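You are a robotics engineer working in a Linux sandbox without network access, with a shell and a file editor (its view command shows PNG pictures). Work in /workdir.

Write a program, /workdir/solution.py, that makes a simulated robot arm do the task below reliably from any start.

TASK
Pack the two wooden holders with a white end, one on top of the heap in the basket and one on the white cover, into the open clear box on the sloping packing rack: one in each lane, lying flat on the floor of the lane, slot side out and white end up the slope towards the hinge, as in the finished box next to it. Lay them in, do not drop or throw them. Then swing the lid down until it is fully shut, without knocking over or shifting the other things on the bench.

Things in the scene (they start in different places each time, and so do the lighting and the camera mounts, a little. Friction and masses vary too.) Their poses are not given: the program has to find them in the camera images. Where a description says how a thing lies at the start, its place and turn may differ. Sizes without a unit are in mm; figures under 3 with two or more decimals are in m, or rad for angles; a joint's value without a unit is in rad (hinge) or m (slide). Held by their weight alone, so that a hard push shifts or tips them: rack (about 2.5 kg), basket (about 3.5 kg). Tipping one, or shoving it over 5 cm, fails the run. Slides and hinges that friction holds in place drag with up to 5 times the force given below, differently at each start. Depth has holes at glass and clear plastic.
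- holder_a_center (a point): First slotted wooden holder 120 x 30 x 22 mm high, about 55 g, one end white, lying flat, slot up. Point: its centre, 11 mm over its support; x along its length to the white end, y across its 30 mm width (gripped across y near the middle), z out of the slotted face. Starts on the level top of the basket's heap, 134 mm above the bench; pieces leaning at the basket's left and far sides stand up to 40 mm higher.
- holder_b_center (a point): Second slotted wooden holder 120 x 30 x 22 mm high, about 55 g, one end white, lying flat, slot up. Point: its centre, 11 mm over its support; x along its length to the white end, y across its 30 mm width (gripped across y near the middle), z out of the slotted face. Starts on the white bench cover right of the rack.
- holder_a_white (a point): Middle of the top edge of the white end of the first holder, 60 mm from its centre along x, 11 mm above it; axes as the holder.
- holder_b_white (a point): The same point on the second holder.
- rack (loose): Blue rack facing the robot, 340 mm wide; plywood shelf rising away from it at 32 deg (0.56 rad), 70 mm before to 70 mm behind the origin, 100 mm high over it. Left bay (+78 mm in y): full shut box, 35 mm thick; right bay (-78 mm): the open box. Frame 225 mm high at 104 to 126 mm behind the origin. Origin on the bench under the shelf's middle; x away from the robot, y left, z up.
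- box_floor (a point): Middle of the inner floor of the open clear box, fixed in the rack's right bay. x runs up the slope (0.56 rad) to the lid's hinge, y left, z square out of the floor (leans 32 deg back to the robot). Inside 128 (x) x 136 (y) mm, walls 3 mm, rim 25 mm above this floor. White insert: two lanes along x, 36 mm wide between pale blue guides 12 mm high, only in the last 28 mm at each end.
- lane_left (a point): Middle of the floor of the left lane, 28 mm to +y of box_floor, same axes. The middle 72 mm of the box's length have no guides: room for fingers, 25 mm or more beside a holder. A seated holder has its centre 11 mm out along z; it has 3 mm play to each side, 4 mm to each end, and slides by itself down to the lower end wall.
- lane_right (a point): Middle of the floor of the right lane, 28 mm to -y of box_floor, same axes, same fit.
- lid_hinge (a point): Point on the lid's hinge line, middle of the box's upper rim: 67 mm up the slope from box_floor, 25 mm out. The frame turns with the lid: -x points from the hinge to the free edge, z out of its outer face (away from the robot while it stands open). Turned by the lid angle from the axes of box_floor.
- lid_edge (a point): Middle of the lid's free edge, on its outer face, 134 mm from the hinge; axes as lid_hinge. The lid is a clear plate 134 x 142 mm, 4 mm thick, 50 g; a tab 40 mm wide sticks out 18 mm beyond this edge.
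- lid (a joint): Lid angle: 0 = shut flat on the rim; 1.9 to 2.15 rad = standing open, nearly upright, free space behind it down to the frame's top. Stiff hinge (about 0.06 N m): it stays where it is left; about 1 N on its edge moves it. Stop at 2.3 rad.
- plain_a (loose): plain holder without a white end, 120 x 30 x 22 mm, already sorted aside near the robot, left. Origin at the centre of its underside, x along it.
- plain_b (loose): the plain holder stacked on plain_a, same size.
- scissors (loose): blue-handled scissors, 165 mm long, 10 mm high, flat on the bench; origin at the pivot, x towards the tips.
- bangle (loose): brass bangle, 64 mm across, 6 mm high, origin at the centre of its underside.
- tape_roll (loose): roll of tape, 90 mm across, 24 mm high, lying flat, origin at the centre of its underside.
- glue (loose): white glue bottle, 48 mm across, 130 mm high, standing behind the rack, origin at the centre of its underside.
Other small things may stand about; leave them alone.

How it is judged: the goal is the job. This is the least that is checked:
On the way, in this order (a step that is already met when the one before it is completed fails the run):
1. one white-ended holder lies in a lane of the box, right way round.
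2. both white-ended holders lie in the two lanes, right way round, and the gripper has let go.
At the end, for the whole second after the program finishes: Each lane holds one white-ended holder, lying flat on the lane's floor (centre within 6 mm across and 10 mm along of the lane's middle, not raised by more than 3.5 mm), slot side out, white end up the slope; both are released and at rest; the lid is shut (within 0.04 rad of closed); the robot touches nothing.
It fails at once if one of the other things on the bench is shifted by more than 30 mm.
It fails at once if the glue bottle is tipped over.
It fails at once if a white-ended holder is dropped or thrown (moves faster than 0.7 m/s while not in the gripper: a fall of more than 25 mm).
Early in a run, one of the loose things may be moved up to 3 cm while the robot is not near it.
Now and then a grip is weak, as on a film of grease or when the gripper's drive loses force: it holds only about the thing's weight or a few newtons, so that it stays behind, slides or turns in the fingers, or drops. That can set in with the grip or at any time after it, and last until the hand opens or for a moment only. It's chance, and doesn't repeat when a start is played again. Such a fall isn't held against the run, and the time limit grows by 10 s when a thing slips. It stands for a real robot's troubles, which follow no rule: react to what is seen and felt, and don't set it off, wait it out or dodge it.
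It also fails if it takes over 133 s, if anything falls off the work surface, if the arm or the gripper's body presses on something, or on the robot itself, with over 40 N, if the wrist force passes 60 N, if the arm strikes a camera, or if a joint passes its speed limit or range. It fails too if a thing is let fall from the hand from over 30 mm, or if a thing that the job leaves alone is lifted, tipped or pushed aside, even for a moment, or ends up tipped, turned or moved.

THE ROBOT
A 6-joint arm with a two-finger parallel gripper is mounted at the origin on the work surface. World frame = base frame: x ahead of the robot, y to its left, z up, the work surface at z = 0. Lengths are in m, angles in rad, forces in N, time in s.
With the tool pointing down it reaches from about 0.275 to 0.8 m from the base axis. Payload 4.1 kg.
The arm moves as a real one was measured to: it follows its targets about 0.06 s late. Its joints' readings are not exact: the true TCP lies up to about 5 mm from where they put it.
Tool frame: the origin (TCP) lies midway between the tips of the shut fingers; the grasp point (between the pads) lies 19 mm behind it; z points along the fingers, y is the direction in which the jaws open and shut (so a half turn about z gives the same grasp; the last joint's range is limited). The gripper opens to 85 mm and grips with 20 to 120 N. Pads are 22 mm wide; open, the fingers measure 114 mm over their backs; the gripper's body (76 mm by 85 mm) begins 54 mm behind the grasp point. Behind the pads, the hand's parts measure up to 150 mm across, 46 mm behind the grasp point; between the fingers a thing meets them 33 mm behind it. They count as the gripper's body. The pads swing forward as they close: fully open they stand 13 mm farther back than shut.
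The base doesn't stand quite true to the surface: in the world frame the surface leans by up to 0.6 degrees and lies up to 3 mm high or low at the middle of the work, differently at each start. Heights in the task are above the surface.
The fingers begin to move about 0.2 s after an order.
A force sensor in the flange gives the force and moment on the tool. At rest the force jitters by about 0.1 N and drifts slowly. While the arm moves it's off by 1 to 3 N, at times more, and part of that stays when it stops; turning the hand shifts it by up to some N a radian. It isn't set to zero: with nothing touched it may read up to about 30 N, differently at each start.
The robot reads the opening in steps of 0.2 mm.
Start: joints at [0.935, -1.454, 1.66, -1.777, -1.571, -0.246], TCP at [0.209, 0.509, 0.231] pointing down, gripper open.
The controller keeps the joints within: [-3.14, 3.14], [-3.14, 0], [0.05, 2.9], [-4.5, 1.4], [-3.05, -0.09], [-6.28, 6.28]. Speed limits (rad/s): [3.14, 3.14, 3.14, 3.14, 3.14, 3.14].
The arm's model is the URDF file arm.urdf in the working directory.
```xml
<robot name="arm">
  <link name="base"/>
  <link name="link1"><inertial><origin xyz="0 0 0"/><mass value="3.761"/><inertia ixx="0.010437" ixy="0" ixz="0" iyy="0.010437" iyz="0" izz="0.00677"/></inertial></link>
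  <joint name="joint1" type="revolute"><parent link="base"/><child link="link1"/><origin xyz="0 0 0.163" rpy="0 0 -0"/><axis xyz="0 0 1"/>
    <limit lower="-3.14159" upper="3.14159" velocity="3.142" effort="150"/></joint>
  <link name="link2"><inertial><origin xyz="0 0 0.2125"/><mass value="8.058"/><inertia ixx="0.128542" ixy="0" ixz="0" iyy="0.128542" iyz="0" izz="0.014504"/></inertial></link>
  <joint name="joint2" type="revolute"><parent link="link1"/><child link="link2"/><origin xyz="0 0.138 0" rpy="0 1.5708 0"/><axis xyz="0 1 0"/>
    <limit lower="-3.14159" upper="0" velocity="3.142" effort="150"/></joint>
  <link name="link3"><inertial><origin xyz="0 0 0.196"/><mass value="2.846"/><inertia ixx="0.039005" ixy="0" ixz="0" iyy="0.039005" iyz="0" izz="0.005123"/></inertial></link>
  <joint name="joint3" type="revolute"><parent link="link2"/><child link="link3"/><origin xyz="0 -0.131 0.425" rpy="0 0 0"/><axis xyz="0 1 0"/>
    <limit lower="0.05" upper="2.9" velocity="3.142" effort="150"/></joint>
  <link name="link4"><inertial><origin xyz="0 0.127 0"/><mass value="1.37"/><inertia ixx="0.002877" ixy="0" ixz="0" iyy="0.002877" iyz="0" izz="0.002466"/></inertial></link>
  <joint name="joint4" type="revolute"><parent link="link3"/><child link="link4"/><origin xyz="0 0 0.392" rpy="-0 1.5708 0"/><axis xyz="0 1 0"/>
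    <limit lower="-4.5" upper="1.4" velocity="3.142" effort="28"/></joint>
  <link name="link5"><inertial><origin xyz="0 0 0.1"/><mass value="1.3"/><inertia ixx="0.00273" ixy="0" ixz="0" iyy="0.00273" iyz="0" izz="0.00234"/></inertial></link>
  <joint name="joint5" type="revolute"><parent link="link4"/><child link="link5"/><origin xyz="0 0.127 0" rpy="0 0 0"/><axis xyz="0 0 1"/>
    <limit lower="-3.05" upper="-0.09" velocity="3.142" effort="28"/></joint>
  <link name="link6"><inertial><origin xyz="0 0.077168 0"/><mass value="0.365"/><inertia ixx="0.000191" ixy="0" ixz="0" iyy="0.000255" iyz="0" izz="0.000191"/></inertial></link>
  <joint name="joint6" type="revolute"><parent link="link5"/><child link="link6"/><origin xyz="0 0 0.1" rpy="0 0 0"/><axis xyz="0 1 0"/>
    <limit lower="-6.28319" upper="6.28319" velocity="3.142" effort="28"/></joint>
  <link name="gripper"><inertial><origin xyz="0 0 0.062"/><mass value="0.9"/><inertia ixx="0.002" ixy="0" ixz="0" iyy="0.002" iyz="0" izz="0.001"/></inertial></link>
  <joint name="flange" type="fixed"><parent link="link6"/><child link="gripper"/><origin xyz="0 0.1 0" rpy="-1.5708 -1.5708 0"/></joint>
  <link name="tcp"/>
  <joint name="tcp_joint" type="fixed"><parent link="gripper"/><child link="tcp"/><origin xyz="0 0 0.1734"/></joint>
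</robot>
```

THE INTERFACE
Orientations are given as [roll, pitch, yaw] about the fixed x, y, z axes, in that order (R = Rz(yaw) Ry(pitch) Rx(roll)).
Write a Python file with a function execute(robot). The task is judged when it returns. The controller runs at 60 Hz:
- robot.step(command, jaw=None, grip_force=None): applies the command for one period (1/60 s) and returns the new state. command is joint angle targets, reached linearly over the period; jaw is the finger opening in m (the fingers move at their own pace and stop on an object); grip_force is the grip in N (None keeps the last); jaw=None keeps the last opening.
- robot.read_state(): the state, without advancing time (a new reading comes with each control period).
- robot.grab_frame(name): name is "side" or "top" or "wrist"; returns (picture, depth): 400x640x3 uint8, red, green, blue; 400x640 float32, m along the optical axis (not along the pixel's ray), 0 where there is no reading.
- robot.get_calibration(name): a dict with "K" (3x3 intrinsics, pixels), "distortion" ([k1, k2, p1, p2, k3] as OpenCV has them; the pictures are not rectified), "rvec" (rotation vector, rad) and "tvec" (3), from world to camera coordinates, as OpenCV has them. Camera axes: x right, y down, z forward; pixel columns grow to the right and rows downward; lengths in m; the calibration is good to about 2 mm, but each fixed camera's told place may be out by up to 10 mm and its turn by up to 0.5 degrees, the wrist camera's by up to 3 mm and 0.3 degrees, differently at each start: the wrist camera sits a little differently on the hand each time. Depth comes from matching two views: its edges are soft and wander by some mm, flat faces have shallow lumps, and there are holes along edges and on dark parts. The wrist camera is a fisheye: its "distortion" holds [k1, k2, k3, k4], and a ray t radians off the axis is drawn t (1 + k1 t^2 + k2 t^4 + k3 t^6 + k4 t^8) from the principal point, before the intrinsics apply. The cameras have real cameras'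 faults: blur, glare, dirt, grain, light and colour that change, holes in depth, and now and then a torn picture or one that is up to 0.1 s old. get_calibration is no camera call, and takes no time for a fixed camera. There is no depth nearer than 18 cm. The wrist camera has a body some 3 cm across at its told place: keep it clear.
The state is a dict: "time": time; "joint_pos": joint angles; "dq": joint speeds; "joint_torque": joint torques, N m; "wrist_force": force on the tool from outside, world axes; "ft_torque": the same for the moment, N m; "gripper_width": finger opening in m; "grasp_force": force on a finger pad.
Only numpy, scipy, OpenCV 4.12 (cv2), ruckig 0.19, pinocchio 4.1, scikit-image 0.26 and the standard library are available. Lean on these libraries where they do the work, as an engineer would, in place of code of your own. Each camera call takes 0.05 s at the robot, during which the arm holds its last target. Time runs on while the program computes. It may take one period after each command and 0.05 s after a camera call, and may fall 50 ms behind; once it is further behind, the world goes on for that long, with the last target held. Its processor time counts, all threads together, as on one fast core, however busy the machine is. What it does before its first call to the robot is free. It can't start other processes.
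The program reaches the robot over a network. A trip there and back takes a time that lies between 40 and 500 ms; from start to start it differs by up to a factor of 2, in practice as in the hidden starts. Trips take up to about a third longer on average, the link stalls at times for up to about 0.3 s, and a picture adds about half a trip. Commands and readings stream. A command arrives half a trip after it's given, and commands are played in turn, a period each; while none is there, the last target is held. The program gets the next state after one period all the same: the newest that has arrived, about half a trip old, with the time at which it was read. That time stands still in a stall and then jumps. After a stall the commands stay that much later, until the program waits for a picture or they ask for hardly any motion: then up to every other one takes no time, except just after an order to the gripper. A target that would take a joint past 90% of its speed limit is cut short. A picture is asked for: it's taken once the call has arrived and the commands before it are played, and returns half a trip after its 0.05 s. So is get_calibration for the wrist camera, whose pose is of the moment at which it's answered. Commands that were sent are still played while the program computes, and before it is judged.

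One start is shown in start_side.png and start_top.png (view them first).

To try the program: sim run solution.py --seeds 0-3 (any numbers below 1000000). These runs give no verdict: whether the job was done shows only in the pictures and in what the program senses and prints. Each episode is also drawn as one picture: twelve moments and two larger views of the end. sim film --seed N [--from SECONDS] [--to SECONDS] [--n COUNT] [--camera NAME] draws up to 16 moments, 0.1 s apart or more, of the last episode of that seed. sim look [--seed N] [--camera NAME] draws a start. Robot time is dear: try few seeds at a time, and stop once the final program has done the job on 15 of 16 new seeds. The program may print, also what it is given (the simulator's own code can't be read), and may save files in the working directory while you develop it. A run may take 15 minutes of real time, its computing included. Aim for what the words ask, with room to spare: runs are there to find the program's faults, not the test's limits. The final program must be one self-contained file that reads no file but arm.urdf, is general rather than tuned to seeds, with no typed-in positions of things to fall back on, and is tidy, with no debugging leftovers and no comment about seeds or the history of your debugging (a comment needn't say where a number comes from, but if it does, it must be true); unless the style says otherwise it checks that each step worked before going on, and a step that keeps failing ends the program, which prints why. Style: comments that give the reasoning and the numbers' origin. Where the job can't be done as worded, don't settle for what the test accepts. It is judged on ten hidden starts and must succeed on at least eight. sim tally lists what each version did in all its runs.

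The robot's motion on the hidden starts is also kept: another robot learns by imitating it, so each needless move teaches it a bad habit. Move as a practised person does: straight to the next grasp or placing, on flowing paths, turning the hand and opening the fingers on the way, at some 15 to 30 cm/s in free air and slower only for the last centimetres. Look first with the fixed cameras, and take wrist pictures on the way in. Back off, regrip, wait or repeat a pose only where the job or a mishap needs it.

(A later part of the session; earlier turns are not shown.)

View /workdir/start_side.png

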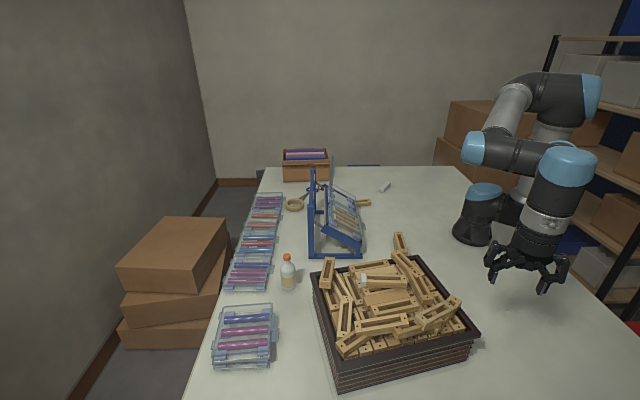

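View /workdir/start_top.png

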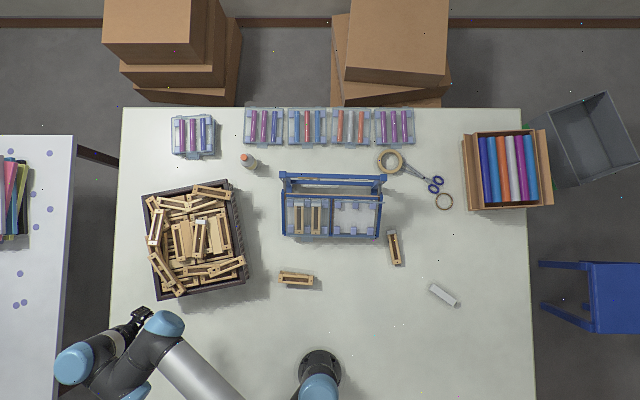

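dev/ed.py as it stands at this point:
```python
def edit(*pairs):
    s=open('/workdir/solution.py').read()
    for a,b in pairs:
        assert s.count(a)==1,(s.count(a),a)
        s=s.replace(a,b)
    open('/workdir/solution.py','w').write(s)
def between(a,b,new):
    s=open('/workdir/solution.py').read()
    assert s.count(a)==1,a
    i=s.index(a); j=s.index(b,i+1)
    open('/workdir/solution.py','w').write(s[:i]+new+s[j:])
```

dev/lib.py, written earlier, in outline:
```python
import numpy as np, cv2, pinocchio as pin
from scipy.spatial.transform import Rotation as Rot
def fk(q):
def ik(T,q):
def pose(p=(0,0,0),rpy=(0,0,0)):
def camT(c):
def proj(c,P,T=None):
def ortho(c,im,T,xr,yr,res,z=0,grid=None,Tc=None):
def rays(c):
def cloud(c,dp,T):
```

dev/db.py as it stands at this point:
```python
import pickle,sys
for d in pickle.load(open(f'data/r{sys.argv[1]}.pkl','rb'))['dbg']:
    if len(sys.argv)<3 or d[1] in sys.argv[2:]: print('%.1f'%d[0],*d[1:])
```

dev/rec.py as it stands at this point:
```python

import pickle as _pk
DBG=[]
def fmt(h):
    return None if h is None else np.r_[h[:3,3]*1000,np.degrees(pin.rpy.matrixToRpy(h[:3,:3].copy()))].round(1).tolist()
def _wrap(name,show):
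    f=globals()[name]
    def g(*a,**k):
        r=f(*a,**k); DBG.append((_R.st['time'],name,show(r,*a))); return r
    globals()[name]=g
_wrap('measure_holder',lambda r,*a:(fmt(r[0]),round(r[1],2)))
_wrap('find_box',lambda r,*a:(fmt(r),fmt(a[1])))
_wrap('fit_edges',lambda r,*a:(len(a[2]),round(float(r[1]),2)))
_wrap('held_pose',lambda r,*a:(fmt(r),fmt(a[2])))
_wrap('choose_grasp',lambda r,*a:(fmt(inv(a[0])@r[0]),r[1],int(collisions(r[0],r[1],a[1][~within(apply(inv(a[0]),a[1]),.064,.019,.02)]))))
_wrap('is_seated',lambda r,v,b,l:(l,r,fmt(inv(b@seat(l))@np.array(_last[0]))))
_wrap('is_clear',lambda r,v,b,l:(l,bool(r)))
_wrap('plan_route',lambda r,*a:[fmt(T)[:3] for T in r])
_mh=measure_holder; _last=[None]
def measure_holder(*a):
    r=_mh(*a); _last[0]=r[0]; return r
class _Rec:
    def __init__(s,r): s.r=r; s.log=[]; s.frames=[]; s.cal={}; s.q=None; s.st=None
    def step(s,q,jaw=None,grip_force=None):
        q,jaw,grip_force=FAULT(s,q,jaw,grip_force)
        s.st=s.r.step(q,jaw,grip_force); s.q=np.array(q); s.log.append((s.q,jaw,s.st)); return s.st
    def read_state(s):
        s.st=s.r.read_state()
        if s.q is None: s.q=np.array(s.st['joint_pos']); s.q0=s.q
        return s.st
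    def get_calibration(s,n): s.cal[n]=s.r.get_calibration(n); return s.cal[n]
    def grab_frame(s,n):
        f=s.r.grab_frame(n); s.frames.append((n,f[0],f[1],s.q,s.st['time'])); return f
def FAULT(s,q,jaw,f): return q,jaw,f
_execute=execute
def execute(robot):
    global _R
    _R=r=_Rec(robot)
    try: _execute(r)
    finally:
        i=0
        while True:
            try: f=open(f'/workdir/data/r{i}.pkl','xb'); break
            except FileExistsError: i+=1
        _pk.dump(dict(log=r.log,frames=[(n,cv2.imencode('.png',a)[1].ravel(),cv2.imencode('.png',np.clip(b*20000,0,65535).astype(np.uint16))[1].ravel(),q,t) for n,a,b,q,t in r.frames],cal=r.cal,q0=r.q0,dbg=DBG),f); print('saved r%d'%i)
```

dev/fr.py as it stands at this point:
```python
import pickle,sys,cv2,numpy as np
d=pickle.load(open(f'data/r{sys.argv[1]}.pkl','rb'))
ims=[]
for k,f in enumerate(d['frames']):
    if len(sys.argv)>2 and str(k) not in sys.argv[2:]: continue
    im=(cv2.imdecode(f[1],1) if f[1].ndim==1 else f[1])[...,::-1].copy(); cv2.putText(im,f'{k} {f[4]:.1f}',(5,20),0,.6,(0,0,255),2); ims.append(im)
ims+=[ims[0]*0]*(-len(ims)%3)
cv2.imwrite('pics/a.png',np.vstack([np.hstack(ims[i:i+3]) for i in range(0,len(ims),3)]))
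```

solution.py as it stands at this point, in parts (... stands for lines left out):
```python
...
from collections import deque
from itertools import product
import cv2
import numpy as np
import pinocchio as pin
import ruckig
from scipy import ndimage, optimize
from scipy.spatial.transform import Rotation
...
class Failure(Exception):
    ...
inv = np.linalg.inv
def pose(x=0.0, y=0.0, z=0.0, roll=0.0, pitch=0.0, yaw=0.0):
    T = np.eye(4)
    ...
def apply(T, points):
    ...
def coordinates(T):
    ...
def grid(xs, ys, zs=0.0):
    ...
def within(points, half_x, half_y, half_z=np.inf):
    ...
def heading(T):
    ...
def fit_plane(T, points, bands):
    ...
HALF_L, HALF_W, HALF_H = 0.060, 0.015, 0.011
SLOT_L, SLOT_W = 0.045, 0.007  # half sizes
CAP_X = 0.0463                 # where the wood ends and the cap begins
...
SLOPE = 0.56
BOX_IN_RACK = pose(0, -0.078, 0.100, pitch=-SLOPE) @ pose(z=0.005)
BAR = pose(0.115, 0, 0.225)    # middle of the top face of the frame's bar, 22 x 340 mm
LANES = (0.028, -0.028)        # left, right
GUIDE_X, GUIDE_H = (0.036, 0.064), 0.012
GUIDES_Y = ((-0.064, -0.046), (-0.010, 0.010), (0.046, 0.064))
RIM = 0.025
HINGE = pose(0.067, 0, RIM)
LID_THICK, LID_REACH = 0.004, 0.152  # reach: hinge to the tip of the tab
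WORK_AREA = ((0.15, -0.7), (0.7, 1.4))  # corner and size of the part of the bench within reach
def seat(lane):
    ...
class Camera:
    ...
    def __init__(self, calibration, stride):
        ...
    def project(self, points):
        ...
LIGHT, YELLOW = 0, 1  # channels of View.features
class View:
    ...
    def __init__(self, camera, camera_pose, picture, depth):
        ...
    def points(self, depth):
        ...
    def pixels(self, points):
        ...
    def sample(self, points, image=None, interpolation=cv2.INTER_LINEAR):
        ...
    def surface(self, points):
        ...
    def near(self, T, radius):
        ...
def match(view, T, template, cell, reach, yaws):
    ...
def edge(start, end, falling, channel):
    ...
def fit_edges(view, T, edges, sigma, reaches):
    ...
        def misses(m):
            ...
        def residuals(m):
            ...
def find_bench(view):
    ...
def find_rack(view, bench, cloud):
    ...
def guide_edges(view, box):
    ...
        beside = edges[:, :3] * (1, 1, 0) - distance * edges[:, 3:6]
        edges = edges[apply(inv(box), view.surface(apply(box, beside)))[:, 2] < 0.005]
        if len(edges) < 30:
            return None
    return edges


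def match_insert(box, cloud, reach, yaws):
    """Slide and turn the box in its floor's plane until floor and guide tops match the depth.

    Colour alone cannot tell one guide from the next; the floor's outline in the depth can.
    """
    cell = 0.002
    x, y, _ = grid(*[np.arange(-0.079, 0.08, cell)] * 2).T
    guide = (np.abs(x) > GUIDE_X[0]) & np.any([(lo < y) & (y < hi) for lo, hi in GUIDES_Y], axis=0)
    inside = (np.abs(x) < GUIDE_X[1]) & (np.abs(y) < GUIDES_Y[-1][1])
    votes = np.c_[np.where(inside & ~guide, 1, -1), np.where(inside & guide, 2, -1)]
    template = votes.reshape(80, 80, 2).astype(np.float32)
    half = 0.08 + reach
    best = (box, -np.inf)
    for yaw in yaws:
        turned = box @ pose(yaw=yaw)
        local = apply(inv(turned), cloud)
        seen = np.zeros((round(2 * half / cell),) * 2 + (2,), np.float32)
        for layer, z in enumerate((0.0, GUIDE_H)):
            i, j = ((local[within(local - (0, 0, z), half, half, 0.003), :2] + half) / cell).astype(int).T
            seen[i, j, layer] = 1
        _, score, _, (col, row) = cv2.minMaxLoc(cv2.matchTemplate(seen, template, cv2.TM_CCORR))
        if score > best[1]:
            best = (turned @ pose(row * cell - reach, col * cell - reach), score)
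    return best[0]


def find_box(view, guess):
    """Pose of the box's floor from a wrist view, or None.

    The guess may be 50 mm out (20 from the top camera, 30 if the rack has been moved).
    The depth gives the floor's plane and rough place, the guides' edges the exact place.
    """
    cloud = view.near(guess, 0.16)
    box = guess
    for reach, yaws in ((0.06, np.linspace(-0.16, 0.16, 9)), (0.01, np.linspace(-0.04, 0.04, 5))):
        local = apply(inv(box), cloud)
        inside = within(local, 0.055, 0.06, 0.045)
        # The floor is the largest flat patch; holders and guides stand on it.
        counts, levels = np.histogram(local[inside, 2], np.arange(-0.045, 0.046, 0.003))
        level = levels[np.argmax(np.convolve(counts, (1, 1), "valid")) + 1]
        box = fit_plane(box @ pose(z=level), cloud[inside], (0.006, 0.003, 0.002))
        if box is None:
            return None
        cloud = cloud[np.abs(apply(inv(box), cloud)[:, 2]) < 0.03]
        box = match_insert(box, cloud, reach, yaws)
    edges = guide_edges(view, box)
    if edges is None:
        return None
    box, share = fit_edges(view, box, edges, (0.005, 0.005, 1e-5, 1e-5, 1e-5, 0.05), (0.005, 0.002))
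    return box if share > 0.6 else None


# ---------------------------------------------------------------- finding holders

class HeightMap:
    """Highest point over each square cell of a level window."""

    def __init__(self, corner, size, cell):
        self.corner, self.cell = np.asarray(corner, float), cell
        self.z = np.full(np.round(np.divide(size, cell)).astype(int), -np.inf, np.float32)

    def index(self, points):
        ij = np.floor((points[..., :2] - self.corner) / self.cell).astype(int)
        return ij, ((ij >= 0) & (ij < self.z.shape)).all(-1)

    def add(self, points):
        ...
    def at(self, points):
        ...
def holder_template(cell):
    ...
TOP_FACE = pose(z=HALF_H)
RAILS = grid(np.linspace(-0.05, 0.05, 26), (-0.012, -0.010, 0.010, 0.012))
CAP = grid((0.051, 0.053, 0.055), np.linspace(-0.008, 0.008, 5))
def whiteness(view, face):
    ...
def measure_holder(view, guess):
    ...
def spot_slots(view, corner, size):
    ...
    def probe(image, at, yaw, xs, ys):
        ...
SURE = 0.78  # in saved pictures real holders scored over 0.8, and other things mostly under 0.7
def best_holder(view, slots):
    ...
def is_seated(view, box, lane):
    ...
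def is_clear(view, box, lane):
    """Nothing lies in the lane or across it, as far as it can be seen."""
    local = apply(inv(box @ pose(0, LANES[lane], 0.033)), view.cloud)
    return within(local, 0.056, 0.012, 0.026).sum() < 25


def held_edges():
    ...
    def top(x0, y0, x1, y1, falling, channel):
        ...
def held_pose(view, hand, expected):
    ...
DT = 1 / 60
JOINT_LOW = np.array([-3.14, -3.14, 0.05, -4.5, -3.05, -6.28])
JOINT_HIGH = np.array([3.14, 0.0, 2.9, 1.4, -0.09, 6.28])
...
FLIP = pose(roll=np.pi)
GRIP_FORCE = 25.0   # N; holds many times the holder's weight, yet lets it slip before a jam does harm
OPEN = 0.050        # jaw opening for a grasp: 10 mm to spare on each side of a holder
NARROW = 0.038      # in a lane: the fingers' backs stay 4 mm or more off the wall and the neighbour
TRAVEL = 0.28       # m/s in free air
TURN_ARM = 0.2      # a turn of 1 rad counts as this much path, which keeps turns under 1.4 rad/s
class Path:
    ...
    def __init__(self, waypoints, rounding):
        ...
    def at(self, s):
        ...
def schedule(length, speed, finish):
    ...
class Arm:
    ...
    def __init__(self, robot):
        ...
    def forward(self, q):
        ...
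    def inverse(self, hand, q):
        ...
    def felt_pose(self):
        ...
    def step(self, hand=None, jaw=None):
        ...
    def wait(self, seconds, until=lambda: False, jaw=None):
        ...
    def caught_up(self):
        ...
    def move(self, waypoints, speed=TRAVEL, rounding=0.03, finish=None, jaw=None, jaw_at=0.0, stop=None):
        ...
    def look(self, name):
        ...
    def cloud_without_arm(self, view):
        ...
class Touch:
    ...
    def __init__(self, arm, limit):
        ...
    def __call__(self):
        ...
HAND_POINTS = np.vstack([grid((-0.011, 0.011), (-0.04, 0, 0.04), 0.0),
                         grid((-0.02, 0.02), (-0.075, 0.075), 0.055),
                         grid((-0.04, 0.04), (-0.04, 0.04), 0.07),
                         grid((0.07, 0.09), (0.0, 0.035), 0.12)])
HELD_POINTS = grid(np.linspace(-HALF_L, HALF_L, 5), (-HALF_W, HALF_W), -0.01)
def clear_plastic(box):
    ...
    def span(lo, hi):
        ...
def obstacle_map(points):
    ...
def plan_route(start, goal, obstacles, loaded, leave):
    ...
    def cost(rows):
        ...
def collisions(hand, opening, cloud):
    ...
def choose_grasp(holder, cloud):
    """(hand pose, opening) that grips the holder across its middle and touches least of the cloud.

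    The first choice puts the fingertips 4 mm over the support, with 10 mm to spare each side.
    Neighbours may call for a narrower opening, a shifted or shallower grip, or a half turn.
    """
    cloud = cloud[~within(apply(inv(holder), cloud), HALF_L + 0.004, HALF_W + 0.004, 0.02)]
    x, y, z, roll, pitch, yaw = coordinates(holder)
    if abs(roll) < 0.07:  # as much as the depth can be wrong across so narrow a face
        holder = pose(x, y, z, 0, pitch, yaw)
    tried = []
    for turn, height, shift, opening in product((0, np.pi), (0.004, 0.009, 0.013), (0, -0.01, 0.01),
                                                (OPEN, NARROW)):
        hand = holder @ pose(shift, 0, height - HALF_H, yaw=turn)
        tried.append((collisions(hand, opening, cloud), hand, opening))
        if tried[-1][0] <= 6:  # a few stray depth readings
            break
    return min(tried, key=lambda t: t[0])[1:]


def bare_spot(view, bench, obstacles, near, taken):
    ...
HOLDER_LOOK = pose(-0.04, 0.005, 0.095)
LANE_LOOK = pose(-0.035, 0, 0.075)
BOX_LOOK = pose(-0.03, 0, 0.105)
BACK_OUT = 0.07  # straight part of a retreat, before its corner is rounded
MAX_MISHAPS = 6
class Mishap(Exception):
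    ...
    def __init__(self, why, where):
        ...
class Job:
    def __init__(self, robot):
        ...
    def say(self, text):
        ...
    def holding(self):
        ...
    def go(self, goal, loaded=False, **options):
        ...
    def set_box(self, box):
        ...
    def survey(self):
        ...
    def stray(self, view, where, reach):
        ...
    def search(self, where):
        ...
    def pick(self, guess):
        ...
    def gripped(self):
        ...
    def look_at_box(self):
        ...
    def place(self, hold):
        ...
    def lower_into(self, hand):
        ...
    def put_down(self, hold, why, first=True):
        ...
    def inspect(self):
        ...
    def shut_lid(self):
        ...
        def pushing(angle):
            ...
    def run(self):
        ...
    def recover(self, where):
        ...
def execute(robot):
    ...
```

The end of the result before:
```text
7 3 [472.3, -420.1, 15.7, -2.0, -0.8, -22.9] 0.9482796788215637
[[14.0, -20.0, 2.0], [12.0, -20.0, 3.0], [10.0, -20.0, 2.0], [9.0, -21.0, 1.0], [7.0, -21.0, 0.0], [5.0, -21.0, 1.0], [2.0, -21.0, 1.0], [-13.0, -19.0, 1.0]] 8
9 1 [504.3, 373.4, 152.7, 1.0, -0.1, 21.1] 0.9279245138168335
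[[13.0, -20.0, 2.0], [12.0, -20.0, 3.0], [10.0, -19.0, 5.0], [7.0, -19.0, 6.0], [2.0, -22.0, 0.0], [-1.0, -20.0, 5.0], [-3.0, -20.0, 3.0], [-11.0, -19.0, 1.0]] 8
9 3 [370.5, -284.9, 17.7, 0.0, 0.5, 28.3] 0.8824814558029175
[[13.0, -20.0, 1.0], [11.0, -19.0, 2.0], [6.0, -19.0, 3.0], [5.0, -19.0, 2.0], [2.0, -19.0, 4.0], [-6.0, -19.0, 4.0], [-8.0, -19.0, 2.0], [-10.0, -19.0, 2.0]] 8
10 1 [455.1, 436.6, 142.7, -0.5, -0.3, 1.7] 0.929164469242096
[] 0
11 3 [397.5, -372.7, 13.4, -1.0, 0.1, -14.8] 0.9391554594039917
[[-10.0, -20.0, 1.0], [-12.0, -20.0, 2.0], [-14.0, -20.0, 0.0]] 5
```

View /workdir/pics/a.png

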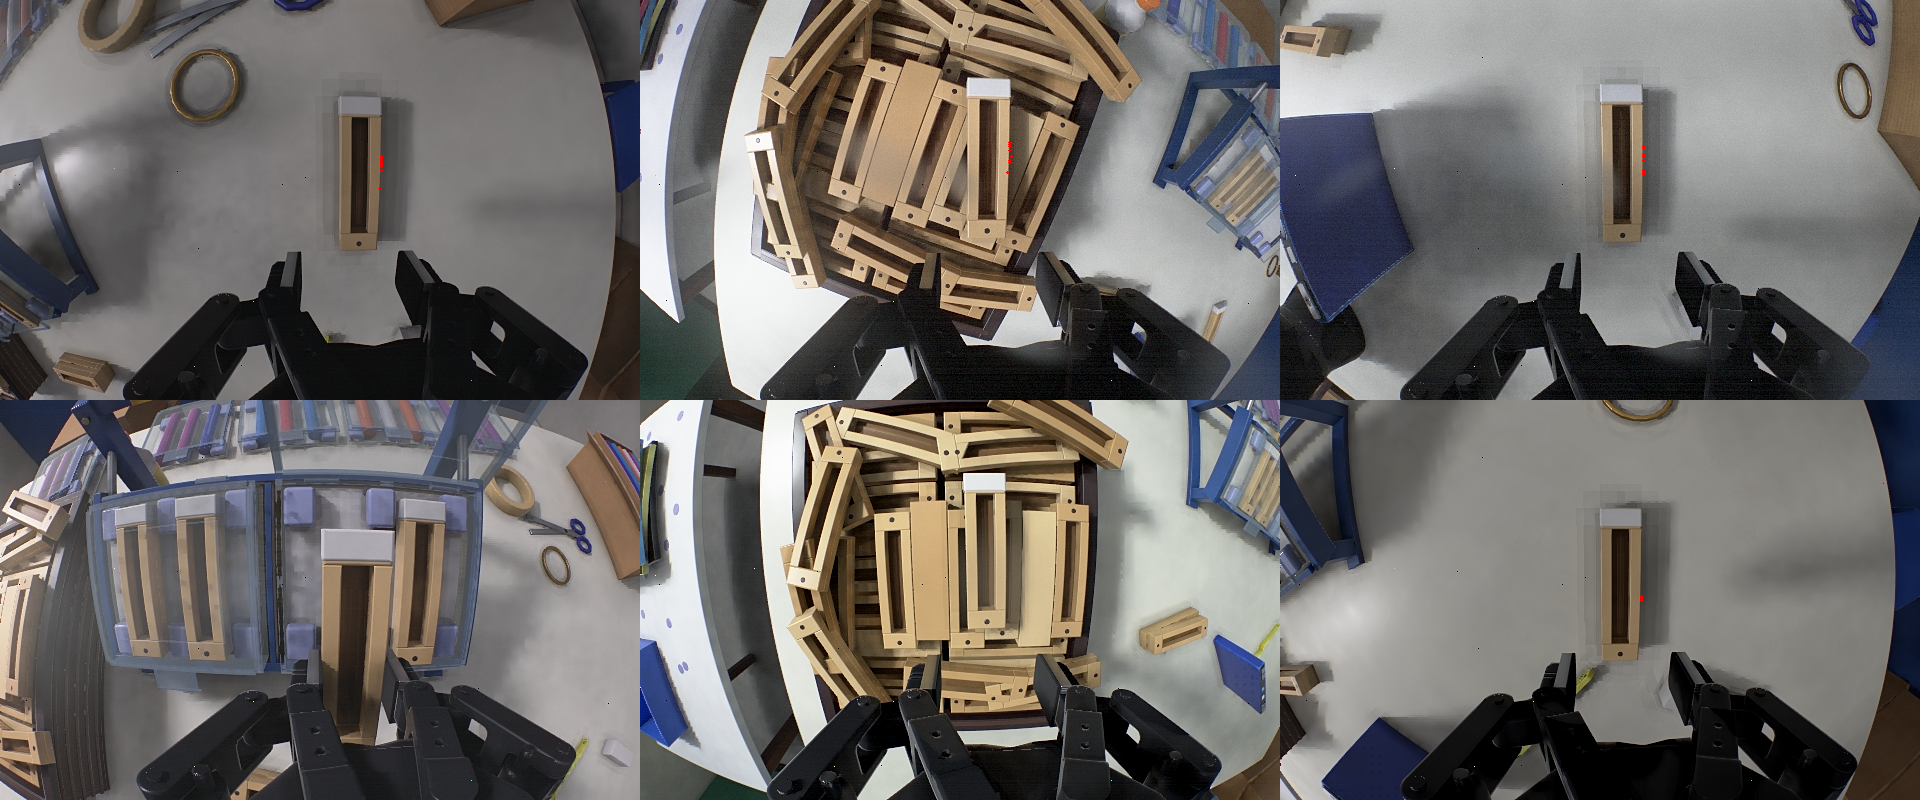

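```bash
cd /workdir; python3 - <<'E'
import sys; sys.path.insert(0,'dev')
from ed import *
edit(('''    local = apply(inv(box @ pose(0, LANES[lane], 0.033)), view.cloud)
    return within(local, 0.056, 0.012, 0.026).sum() < 25''','''    local = apply(inv(box @ pose(0, LANES[lane], 0.035)), view.cloud)
    return within(local, 0.056, 0.012, 0.026).sum() < 100  # soft edges give up to 30, a holder over 300'''),
('''    cloud = cloud[~within(apply(inv(holder), cloud), HALF_L + 0.004, HALF_W + 0.004, 0.02)]
''','''    # Leave out the holder itself, with the 7 mm by which the depth smears its edges (measured).
    cloud = cloud[~within(apply(inv(holder), cloud), HALF_L + 0.007, HALF_W + 0.007, 0.02)]
'''))
E
sed -i 's/,.064,.019,.02)/,.067,.022,.02)/' dev/rec.py
cat > dev/t7.py <<'E'
exec(open('dev/rp.py').read())
rng=np.random.default_rng(0)
for r in map(int,sys.argv[1:]):
    d,V=load(r); ref=None
    for k,v in enumerate(V):
        if v is not None and v.name=='wrist' and v.hand[2,2]<.9:
            if ref is None: ref=find_box(v,v.hand@inv(LANE_LOOK)@pose(y=-.028))
            res=[]
            for j in range(12):
                a=rng.uniform(0,6.3); m=.045*(j>0)*rng.uniform(.3,1)
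                g=pose(m*np.cos(a),m*np.sin(a),rng.uniform(-.01,.01)*(j>0))@ref@pose(yaw=rng.uniform(-.05,.05)*(j>0))
                b=find_box(v,g); res.append('-' if b is None else '%.1f'%(1000*np.linalg.norm((b-ref)[:3,3])))
            print(r,k,*res)
E
python3 dev/t7.py 1 2 3 4 6 7 8 9 10 11
```

```text
1 2 0.1 0.0 0.1 0.1 0.2 0.0 0.1 0.0 0.0 0.0 0.1 0.0
1 3 - - - - - - - - - - - -
1 5 1.1 1.0 1.0 1.0 0.9 1.1 1.0 1.0 1.0 1.1 1.1 1.1
1 6 - - - - - - - - - - - -
1 7 - - - - - - - - - - - -
1 8 - - - - - - - - - - - -
2 2 0.0 0.0 0.0 0.0 0.0 0.0 0.1 0.0 0.1 0.1 0.1 0.0
2 4 1.1 1.1 1.1 0.8 0.9 0.8 0.9 0.8 0.7 1.0 0.7 0.8
2 5 - - - - - - - - - - - -
3 2 0.0 0.0 0.0 0.0 0.0 0.0 0.0 0.0 0.0 0.0 0.0 0.0
3 5 0.8 0.7 0.8 0.8 0.7 0.7 0.7 0.7 0.7 0.8 0.8 0.7
3 6 - 15.8 - 15.8 - - - - - - 15.9 -
4 2 0.0 0.1 0.0 0.0 0.0 0.0 0.0 0.1 0.1 0.1 0.0 0.0
4 5 0.8 0.8 0.8 0.8 0.8 0.8 0.9 0.8 0.8 0.8 0.8 0.8
4 6 - - - - - - - - - - - -
6 2 0.1 0.1 0.0 0.0 0.0 0.1 0.0 0.0 0.0 0.0 0.0 0.0
6 4 0.7 0.7 0.8 0.7 0.8 0.8 0.8 0.7 0.8 0.7 0.7 0.8
6 5 21.2 - - 21.1 - - - - 21.2 - - 21.2
7 2 0.0 0.1 0.0 0.1 0.0 0.0 0.0 0.0 0.1 0.0 0.0 0.0
7 4 - 55.7 57.0 57.1 56.6 - 56.7 - - - - 56.4
7 5 - - - - - - - - - - - -
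8 2 0.0 0.0 0.0 0.0 0.0 0.0 0.0 0.0 0.0 0.0 0.0 0.0
8 4 0.4 57.4 0.5 0.4 0.4 - 0.4 0.5 0.5 0.4 0.5 0.4
8 5 - 21.2 - - 21.5 21.4 - - - - - -
9 2 0.0 0.1 0.0 0.1 0.1 0.0 0.1 0.0 0.1 0.1 0.0 0.1
9 4 1.1 1.1 1.1 1.0 1.0 1.1 1.0 1.0 1.0 1.0 1.0 1.1
9 5 - 12.2 - - - - 12.3 - 11.8 11.8 - -
10 2 0.0 0.1 0.0 0.1 0.1 0.1 0.1 0.0 0.1 0.0 0.1 0.1
10 4 1.5 1.2 1.4 1.6 1.6 1.4 1.3 1.6 1.3 1.4 1.3 1.4
10 5 - - - - - - - - - - - -
11 2 0.0 0.2 0.0 0.0 0.0 0.1 0.0 0.1 0.0 0.0 0.0 0.0
11 4 1.2 1.2 1.1 1.3 1.2 1.1 1.2 1.0 1.1 1.1 1.1 1.1
11 5 - - - - - - - 21.5 - - - -
```

```bash
cd /workdir; python3 - <<'E'
import sys; sys.path.insert(0,'dev')
from ed import *
between('def match_insert','# ---------------------------------------------------------------- finding holders','''def match_insert(box, cloud, reach, yaws):
    """Slide and turn the box in its floor's plane until the depth fits: (pose, share that fits).

    Colour alone cannot tell one guide from the next; the outline of the floor can. Each point
    at the height of the floor, the guides or a seated holder votes for or against a placing.
    """
    cell = 0.002
    x, y, _ = np.abs(grid(*[np.arange(-0.079, 0.08, cell)] * 2)).T
    inside = (x < GUIDE_X[1]) & (y < GUIDES_Y[-1][1])
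    guide = inside & (x > GUIDE_X[0]) & np.any([(lo < y) & (y < hi) for lo, hi in GUIDES_Y], axis=0)
    lane = inside & (np.abs(y - LANES[0]) < 0.018)
    # A slot's bottom is about as high as the guides.
    votes = np.c_[inside & ~guide, guide | lane & (np.abs(y - LANES[0]) < SLOT_W + 0.003), lane]
    template = np.where(votes, 1, -1).reshape(80, 80, 3).astype(np.float32)
    template[..., 1] += guide.reshape(80, 80)
    half = 0.08 + reach
    best = (-np.inf, box, 0.0)
    for yaw in yaws:
        turned = box @ pose(yaw=yaw)
        local = apply(inv(turned), cloud)
        seen = np.zeros((round(2 * half / cell),) * 2 + (3,), np.float32)
        for layer, z in enumerate((0.0, GUIDE_H, 2 * HALF_H)):
            i, j = ((local[within(local - (0, 0, z), half, half, 0.003), :2] + half) / cell).astype(int).T
            seen[i, j, layer] = 1
        _, score, _, (col, row) = cv2.minMaxLoc(cv2.matchTemplate(seen, template, cv2.TM_CCORR))
        if score > best[0]:
            share = (seen[row:row + 80, col:col + 80] * (template > 0)).sum() / max(seen.sum(), 1)
            best = (score, turned @ pose(row * cell - reach, col * cell - reach), share)
    return best[1:]


def find_box(view, guess):
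    """Pose of the box's floor from a wrist view, or None.

    The guess may be 50 mm out (20 from the top camera, 30 if the rack has been moved).
    The depth gives the floor's plane and rough place, the guides' edges the exact place.
    """
    cloud = view.near(guess, 0.16)
    box = guess
    for reach, yaws in ((0.06, np.linspace(-0.16, 0.16, 9)), (0.01, np.linspace(-0.04, 0.04, 5))):
        local = apply(inv(box), cloud)
        inside = within(local, 0.06, 0.065, 0.045)
        # The floor is the lowest large flat patch; holders and guides stand on it.
        counts, levels = np.histogram(local[inside, 2], np.arange(-0.045, 0.046, 0.003))
        counts = np.convolve(counts, (1, 1), "valid")
        lowest = np.argmax(counts > 0.35 * counts.max())
        level = levels[lowest + np.argmax(counts[lowest:lowest + 3]) + 1]
        box = fit_plane(box @ pose(z=level), cloud[inside], (0.004, 0.003, 0.002))
        if box is None or box[:3, 2] @ guess[:3, 2] < np.cos(0.1):
            return None
        box, share = match_insert(box, cloud, reach, yaws)
    edges = guide_edges(view, box)
    SH.append(round(float(share),2))
    if share < 0.75 or edges is None:
        return None
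    box, share = fit_edges(view, box, edges, (0.005, 0.005, 1e-5, 1e-5, 1e-5, 0.05), (0.005, 0.002))
    return box if share > 0.6 else None


''')
E
sed -i 's/^rng=/SH=[]\nrng=/; s/print(r,k,\*res)/print(r,k,*res,"|",*SH[-4:]); SH.clear()/' dev/t7.py; python3 dev/t7.py 2 3 4 6 7 8 9 10 11
```

```text
2 2 0.0 0.0 0.0 0.0 0.0 0.0 0.0 0.0 0.0 0.0 0.0 0.0 | 0.84 0.84 0.83 0.84
2 4 1.0 0.9 0.8 1.1 0.7 0.8 1.1 0.9 0.9 0.7 0.9 1.0 | 0.78 0.79 0.78 0.78
2 5 0.5 0.6 0.6 0.6 0.5 0.8 0.6 0.9 0.6 1.2 0.6 0.7 | 0.83 0.82 0.83 0.83
3 2 0.1 0.0 0.0 0.0 0.0 0.0 0.0 0.1 0.0 0.0 0.0 0.0 | 0.83 0.83 0.83 0.83
3 5 0.8 0.7 0.8 0.7 0.7 0.8 0.8 0.7 0.8 0.8 0.8 0.8 | 0.78 0.78 0.79 0.78
3 6 - - 0.9 - 0.9 - - - - 1.8 - - | 0.83 0.83 0.83 0.83
4 2 0.0 0.1 0.0 0.0 0.0 0.1 0.0 0.0 0.1 0.0 0.0 0.1 | 0.84 0.85 0.84 0.84
4 5 0.8 0.8 0.8 0.8 0.8 0.8 0.8 0.9 0.8 0.9 0.8 0.8 | 0.79 0.79 0.79 0.79
4 6 0.5 0.8 1.0 0.5 0.6 1.0 0.5 0.7 0.8 0.5 0.5 0.5 | 0.82 0.83 0.83 0.83
6 2 0.0 0.0 0.0 0.1 0.0 0.1 0.0 0.0 0.1 0.0 0.1 0.0 | 0.82 0.83 0.83 0.83
6 4 0.7 0.7 0.7 0.8 0.8 0.7 0.8 0.8 0.7 0.8 0.7 0.7 | 0.77 0.77 0.77 0.77
6 5 0.8 1.1 1.0 1.3 0.9 1.0 1.0 1.0 1.0 1.2 1.2 0.9 | 0.82 0.83 0.83 0.82
7 2 0.1 0.0 0.1 0.0 0.0 0.1 0.0 0.0 0.0 0.0 0.1 0.0 | 0.83 0.83 0.83 0.83
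7 4 0.2 0.3 0.4 0.4 0.4 0.2 0.2 0.2 0.2 0.3 0.4 0.3 | 0.79 0.8 0.8 0.8
7 5 0.4 0.8 0.8 0.4 0.5 0.4 1.1 1.1 0.5 0.8 0.5 0.7 | 0.83 0.83 0.83 0.83
8 2 0.0 0.0 0.0 0.0 0.0 0.0 0.0 0.0 0.0 0.0 0.0 0.0 | 0.84 0.85 0.84 0.85
8 4 0.4 0.4 0.4 0.4 0.4 0.4 0.4 0.4 0.4 0.4 0.4 0.4 | 0.81 0.82 0.82 0.81
8 5 0.6 1.5 1.3 0.7 0.7 0.7 0.6 0.7 1.4 0.7 0.7 1.4 | 0.82 0.83 0.83 0.83
9 2 0.0 0.2 0.1 0.1 0.1 0.1 0.0 0.0 0.1 0.1 0.0 0.1 | 0.83 0.84 0.83 0.83
9 4 1.1 1.1 1.1 1.1 1.1 1.1 1.1 1.1 1.0 1.0 1.0 1.0 | 0.78 0.78 0.78 0.78
9 5 1.1 1.2 1.1 1.4 1.1 1.2 1.3 1.0 1.1 1.5 1.4 1.0 | 0.83 0.82 0.82 0.83
10 2 0.0 0.1 0.1 0.1 0.2 0.1 0.1 0.1 0.0 0.1 0.1 0.2 | 0.89 0.89 0.89 0.89
10 4 1.6 1.7 1.5 1.7 1.6 1.5 1.4 1.6 1.5 1.5 1.4 1.5 | 0.8 0.8 0.8 0.8
10 5 0.9 - 1.6 1.1 1.4 0.9 0.9 1.1 0.9 0.9 1.0 0.8 | 0.83 0.84 0.84 0.84
11 2 0.0 0.1 0.0 0.0 0.0 0.0 0.0 0.0 0.0 0.0 0.0 0.0 | 0.85 0.85 0.84 0.85
11 4 1.1 1.2 1.1 1.0 1.4 1.2 1.2 1.3 1.0 1.1 1.1 1.1 | 0.76 0.77 0.77 0.77
11 5 0.6 1.4 1.0 0.7 0.6 0.6 1.4 1.5 0.7 0.7 0.6 0.6 | 0.84 0.84 0.84 0.83
```

```bash
cd /workdir; python3 - <<'E'
import sys; sys.path.insert(0,'dev')
from ed import *
edit(("    SH.append(round(float(share),2))\n",""),("    if share < 0.75 or edges is None:","    if share < 0.6 or edges is None:  # the right place scores about 0.8 (measured)"))
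E
cat > dev/f_drop.py <<'E'

import random
_F=dict(grips=0,n=None,prev=None,when=random.Random().uniform(0.6,2.4),which=random.Random().choice((1,2)))
def FAULT(s,q,jaw,f):
    F=_F
    if jaw is not None:
        if jaw==0 and F['prev']!=0:
            F['grips']+=1
            if F['grips']==F['which']: F['n']=-45; print('drop',F['which'],round(F['when'],2))
        F['prev']=jaw
    if F['n'] is not None:
        F['n']+=1; k=F['n']-int(F['when']*60)
        if k==0: return q,0.0315,f
        if k==14: F['n']=None; return q,0.0,f
    return q,jaw,f
E
cat solution.py dev/rec.py dev/f_drop.py > dev/try.py; sim run dev/try.py --seeds 12-17 | grep -v "drawn\|printed"
```

```text
seed 12: ran (31.23 s, 0.94 s of it while the program computed)
  peaks (forces smoothed over 0.04 s; joint_speed as a share of its limit): {'wrist_N': 5.45, 'joint_speed': 0.5}
     10.4 s  laid a holder in the left lane
    drop 2 2.08
     19.4 s  the holder slipped from the fingers
    Stopped: a holder is lost: no camera shows it lying slot up
    saved r13
seed 13: ran (64.73 s, 2.82 s of it while the program computed)
  peaks (forces smoothed over 0.04 s; joint_speed as a share of its limit): {'wrist_N': 4.61, 'joint_speed': 0.52}
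      5.7 s  the holder stayed behind
    drop 2 2.16
     12.7 s  the holder slipped from the fingers
     25.8 s  the holder is not where it was seen
     36.6 s  the holder is not where it was seen
     40.8 s  the holder is not where it was seen
     51.9 s  the holder is not where it was seen
     62.8 s  the holder is not where it was seen
    Stopped: too many mishaps; the last: the holder is not where it was seen
    saved r16
seed 14: ran (30.4 s, 1.47 s of it while the program computed)
  peaks (forces smoothed over 0.04 s; joint_speed as a share of its limit): {'wrist_N': 5.01, 'joint_speed': 0.43}
    drop 1 1.3
      8.0 s  the holder slipped from the fingers
     20.3 s  the holder is not where it was seen
    Stopped: a holder is lost: no camera shows it lying slot up
    saved r12
seed 15: ran (41.06 s, 0.82 s of it while the program computed)
  peaks (forces smoothed over 0.04 s; joint_speed as a share of its limit): {'wrist_N': 25.11, 'joint_speed': 0.41}
    drop 1 1.19
      8.4 s  the holder slipped from the fingers
     20.4 s  laid a holder in the left lane
     30.1 s  laid a holder in the right lane
     39.3 s  lid shut: felt the rim -2.4 mm from where it was seen
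    saved r14
seed 16: ran (29.72 s, 1.43 s of it while the program computed)
  peaks (forces smoothed over 0.04 s; joint_speed as a share of its limit): {'wrist_N': 4.94, 'joint_speed': 0.61}
    drop 1 2.13
      7.8 s  the holder slipped from the fingers
     20.9 s  the holder is not where it was seen
    Stopped: a holder is lost: no camera shows it lying slot up
    saved r15
seed 17: ran (35.1 s, 0.49 s of it while the program computed)
  peaks (forces smoothed over 0.04 s; joint_speed as a share of its limit): {'wrist_N': 21.63, 'joint_speed': 0.46}
    drop 1 1.64
      6.2 s  the holder stayed behind
     15.5 s  laid a holder in the left lane
     24.9 s  laid a holder in the right lane
     33.5 s  lid shut: felt the rim -2.0 mm from where it was seen
    saved r17
6 run
```

```bash
cd /workdir; cat > dev/t8.py <<'E'
import pickle,cv2,numpy as np,sys
rows=[]
for r in sys.argv[1:]:
    d=pickle.load(open(f'data/r{r}.pkl','rb'))
    t=[l[2]['time'] for l in d['log'] if l[2]['gripper_width']<.018 and l[2]['time']>7][0]
    fr=[f for f in d['frames'] if f[4]>t and f[0]!='side'][:4]; row=[]
    for f in fr:
        im=cv2.imdecode(f[1],1)[...,::-1].copy()
        if f[0]=='top': im=cv2.resize(im[110:350,100:484],(640,400),interpolation=cv2.INTER_CUBIC)
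        cv2.putText(im,f'r{r} {f[4]:.1f}',(5,20),0,.6,(0,0,255),2); row.append(im)
    row+=[row[0]*0]*(4-len(row)); rows.append(np.hstack([row[0],row[2],row[3]]))
cv2.imwrite('pics/a.png',np.vstack(rows))
E
python3 dev/t8.py 13 16 12 15 14
```

View /workdir/pics/a.png

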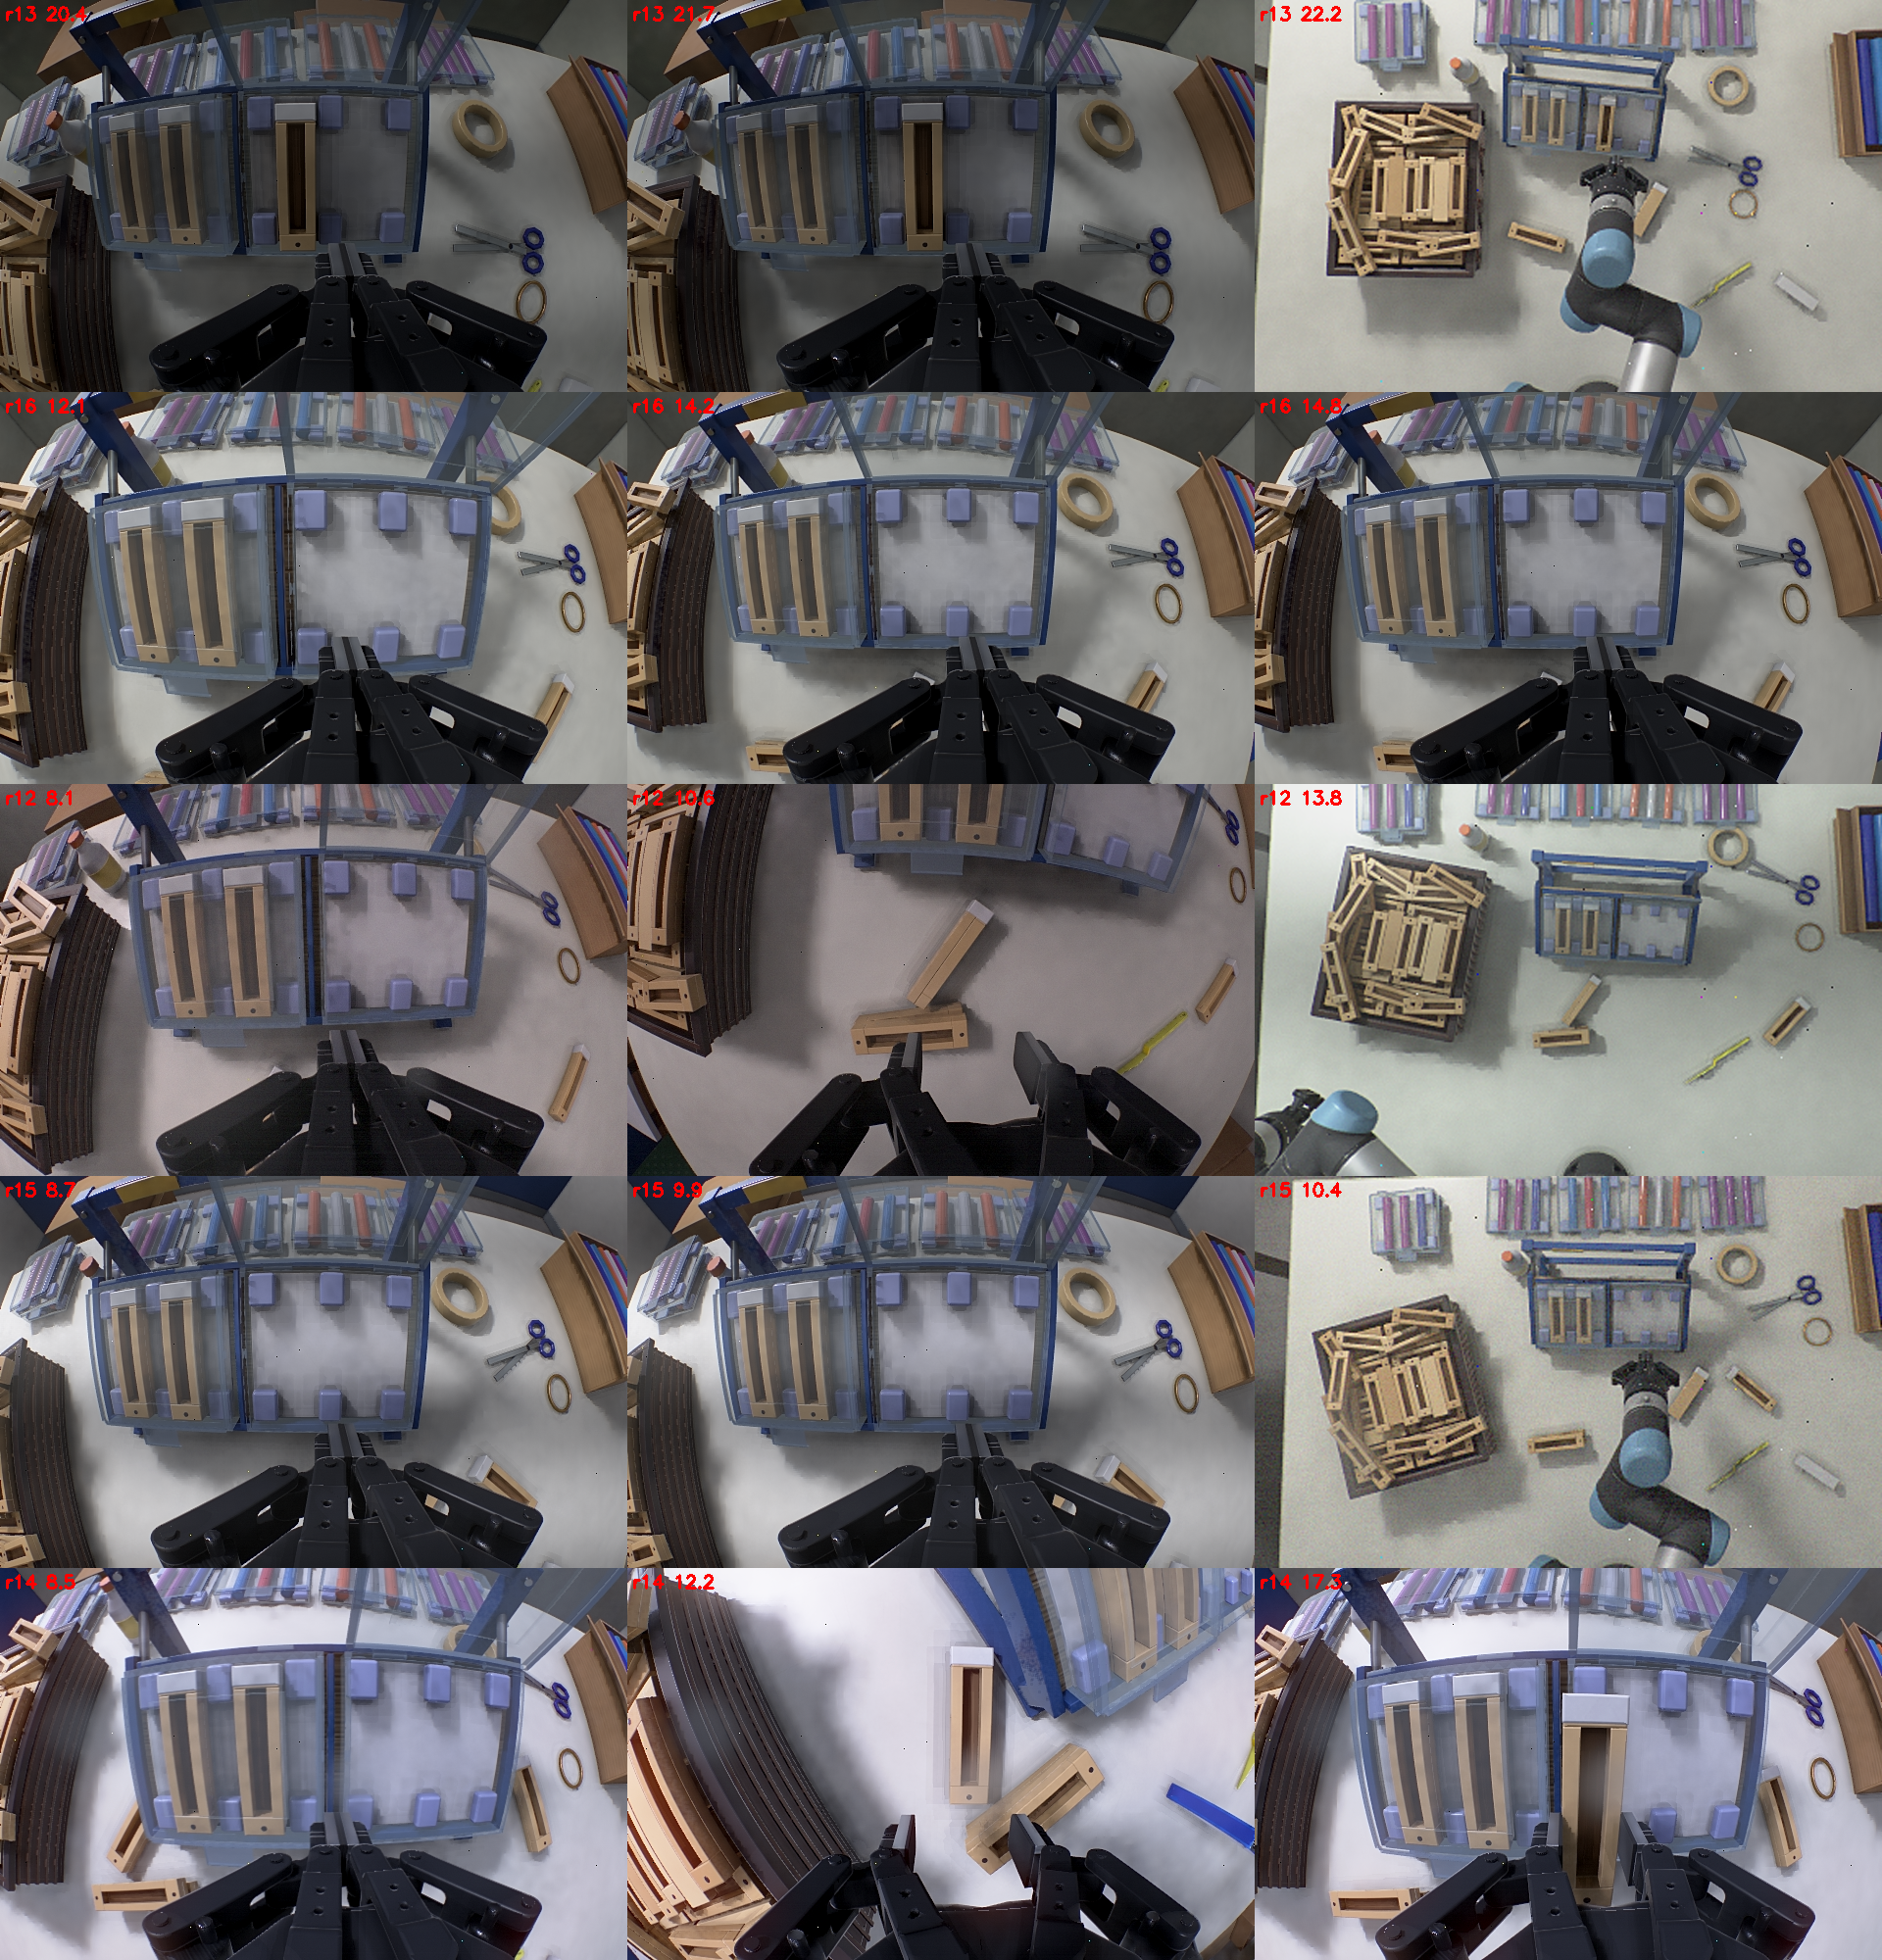

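```bash
cd /workdir; cat > dev/weak.py <<'E'
import pickle,sys,numpy as np
sys.path.insert(0,'dev')
from lib import fk
for r in sys.argv[1:]:
    d=pickle.load(open(f'data/r{r}.pkl','rb')); L=d['log']
    t=np.array([l[2]['time'] for l in L]); w=np.array([l[2]['gripper_width'] for l in L]); f=np.array([l[2]['grasp_force'] for l in L])
    on=(abs(w-.0295)<.0012)|(abs(w-.0215)<.0012); i=0; out=[]
    while i<len(L):
        if on[i]:
            j=i
            while j<len(L) and on[j]: j+=1
            if t[j-1]-t[i]>.25:
                low=[k for k in range(i+3,j-2) if f[k]<15]
                out.append('grip %.1f+%.1f'%(t[i],t[j-1]-t[i])+(' WEAK at +%.2f..%.2f f=%.1f'%(t[low[0]]-t[i],t[low[-1]]-t[i],np.median(f[low])) if len(low)>4 else '')+(' lost' if w[min(j+8,len(L)-1)]<.02 else ''))
            i=j
        i+=1
    print(r,out)
E
python3 dev/weak.py $(seq 0 17); python3 dev/db.py 16 measure_holder | awk '$NF+0>0.7' | head -20
```

```text
0 ['grip 5.0+6.0', 'grip 15.2+5.5']
1 ['grip 5.2+6.7', 'grip 16.0+5.7']
2 ['grip 5.9+5.9', 'grip 16.4+5.5']
3 ['grip 5.6+5.9', 'grip 15.9+0.7 WEAK at +0.27..0.68 f=1.1 lost', 'grip 20.0+5.1']
4 ['grip 5.3+5.4', 'grip 14.6+0.7 WEAK at +0.27..0.64 f=1.2 lost', 'grip 18.4+4.8']
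5 ['grip 5.3+6.0 WEAK at +1.52..1.63 f=6.6', 'grip 15.7+5.3', 'grip 32.8+4.4', 'grip 49.0+4.9', 'grip 65.7+0.8 WEAK at +0.26..0.76 f=2.1 lost', 'grip 69.6+4.3', 'grip 81.8+7.6', 'grip 92.7+6.0']
6 ['grip 5.8+6.6', 'grip 16.8+5.4']
7 ['grip 5.2+5.6', 'grip 15.2+5.5']
8 ['grip 5.5+6.1', 'grip 15.6+5.2']
9 ['grip 5.3+6.0', 'grip 15.6+5.3']
10 ['grip 4.9+6.2', 'grip 15.2+5.1']
11 ['grip 4.8+5.4', 'grip 14.5+5.1']
12 ['grip 5.6+1.9']
13 ['grip 5.1+5.6', 'grip 15.3+2.3']
14 ['grip 5.9+2.0', 'grip 14.9+5.9', 'grip 24.9+5.6']
15 ['grip 4.5+2.7 lost']
16 ['grip 4.8+0.7 WEAK at +0.28..0.62 f=3.2 lost', 'grip 8.9+2.5 lost']
17 ['grip 5.2+0.7 WEAK at +0.28..0.67 f=1.7', 'grip 9.7+6.0', 'grip 20.0+5.3']
0.7 measure_holder ([506.2, 388.8, 144.5, 0.0, -0.0, 20.9], 0.91)
0.7 measure_holder ([430.3, -305.0, 9.3, 0.0, 0.0, -39.1], 0.95)
3.1 measure_holder ([499.7, 377.9, 151.4, 0.6, -0.0, 19.6], 0.92)
7.1 measure_holder ([500.5, 377.7, 151.1, 0.5, 0.0, 19.5], 0.92)
21.5 measure_holder ([414.4, -22.1, 11.3, 0.0, 0.0, -23.7], 0.78)
27.0 measure_holder ([362.5, 100.3, 24.1, 0.0, 0.0, -77.7], 0.72)
32.4 measure_holder ([414.5, -24.5, 9.2, 0.0, 0.0, -24.0], 0.78)
32.4 measure_holder ([406.8, 299.2, 125.7, 0.0, 0.0, -68.9], 0.76)
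37.8 measure_holder ([362.6, 98.0, 27.3, 0.0, 0.0, -77.7], 0.73)
47.7 measure_holder ([416.3, -18.3, 13.8, 0.0, 0.0, -23.7], 0.77)
53.0 measure_holder ([362.0, 103.2, 22.5, 0.0, 0.0, -77.7], 0.71)
58.5 measure_holder ([414.1, -27.6, 8.1, 0.0, 0.0, -24.0], 0.77)
58.5 measure_holder ([406.7, 296.8, 124.1, 0.0, 0.0, -65.7], 0.75)
```

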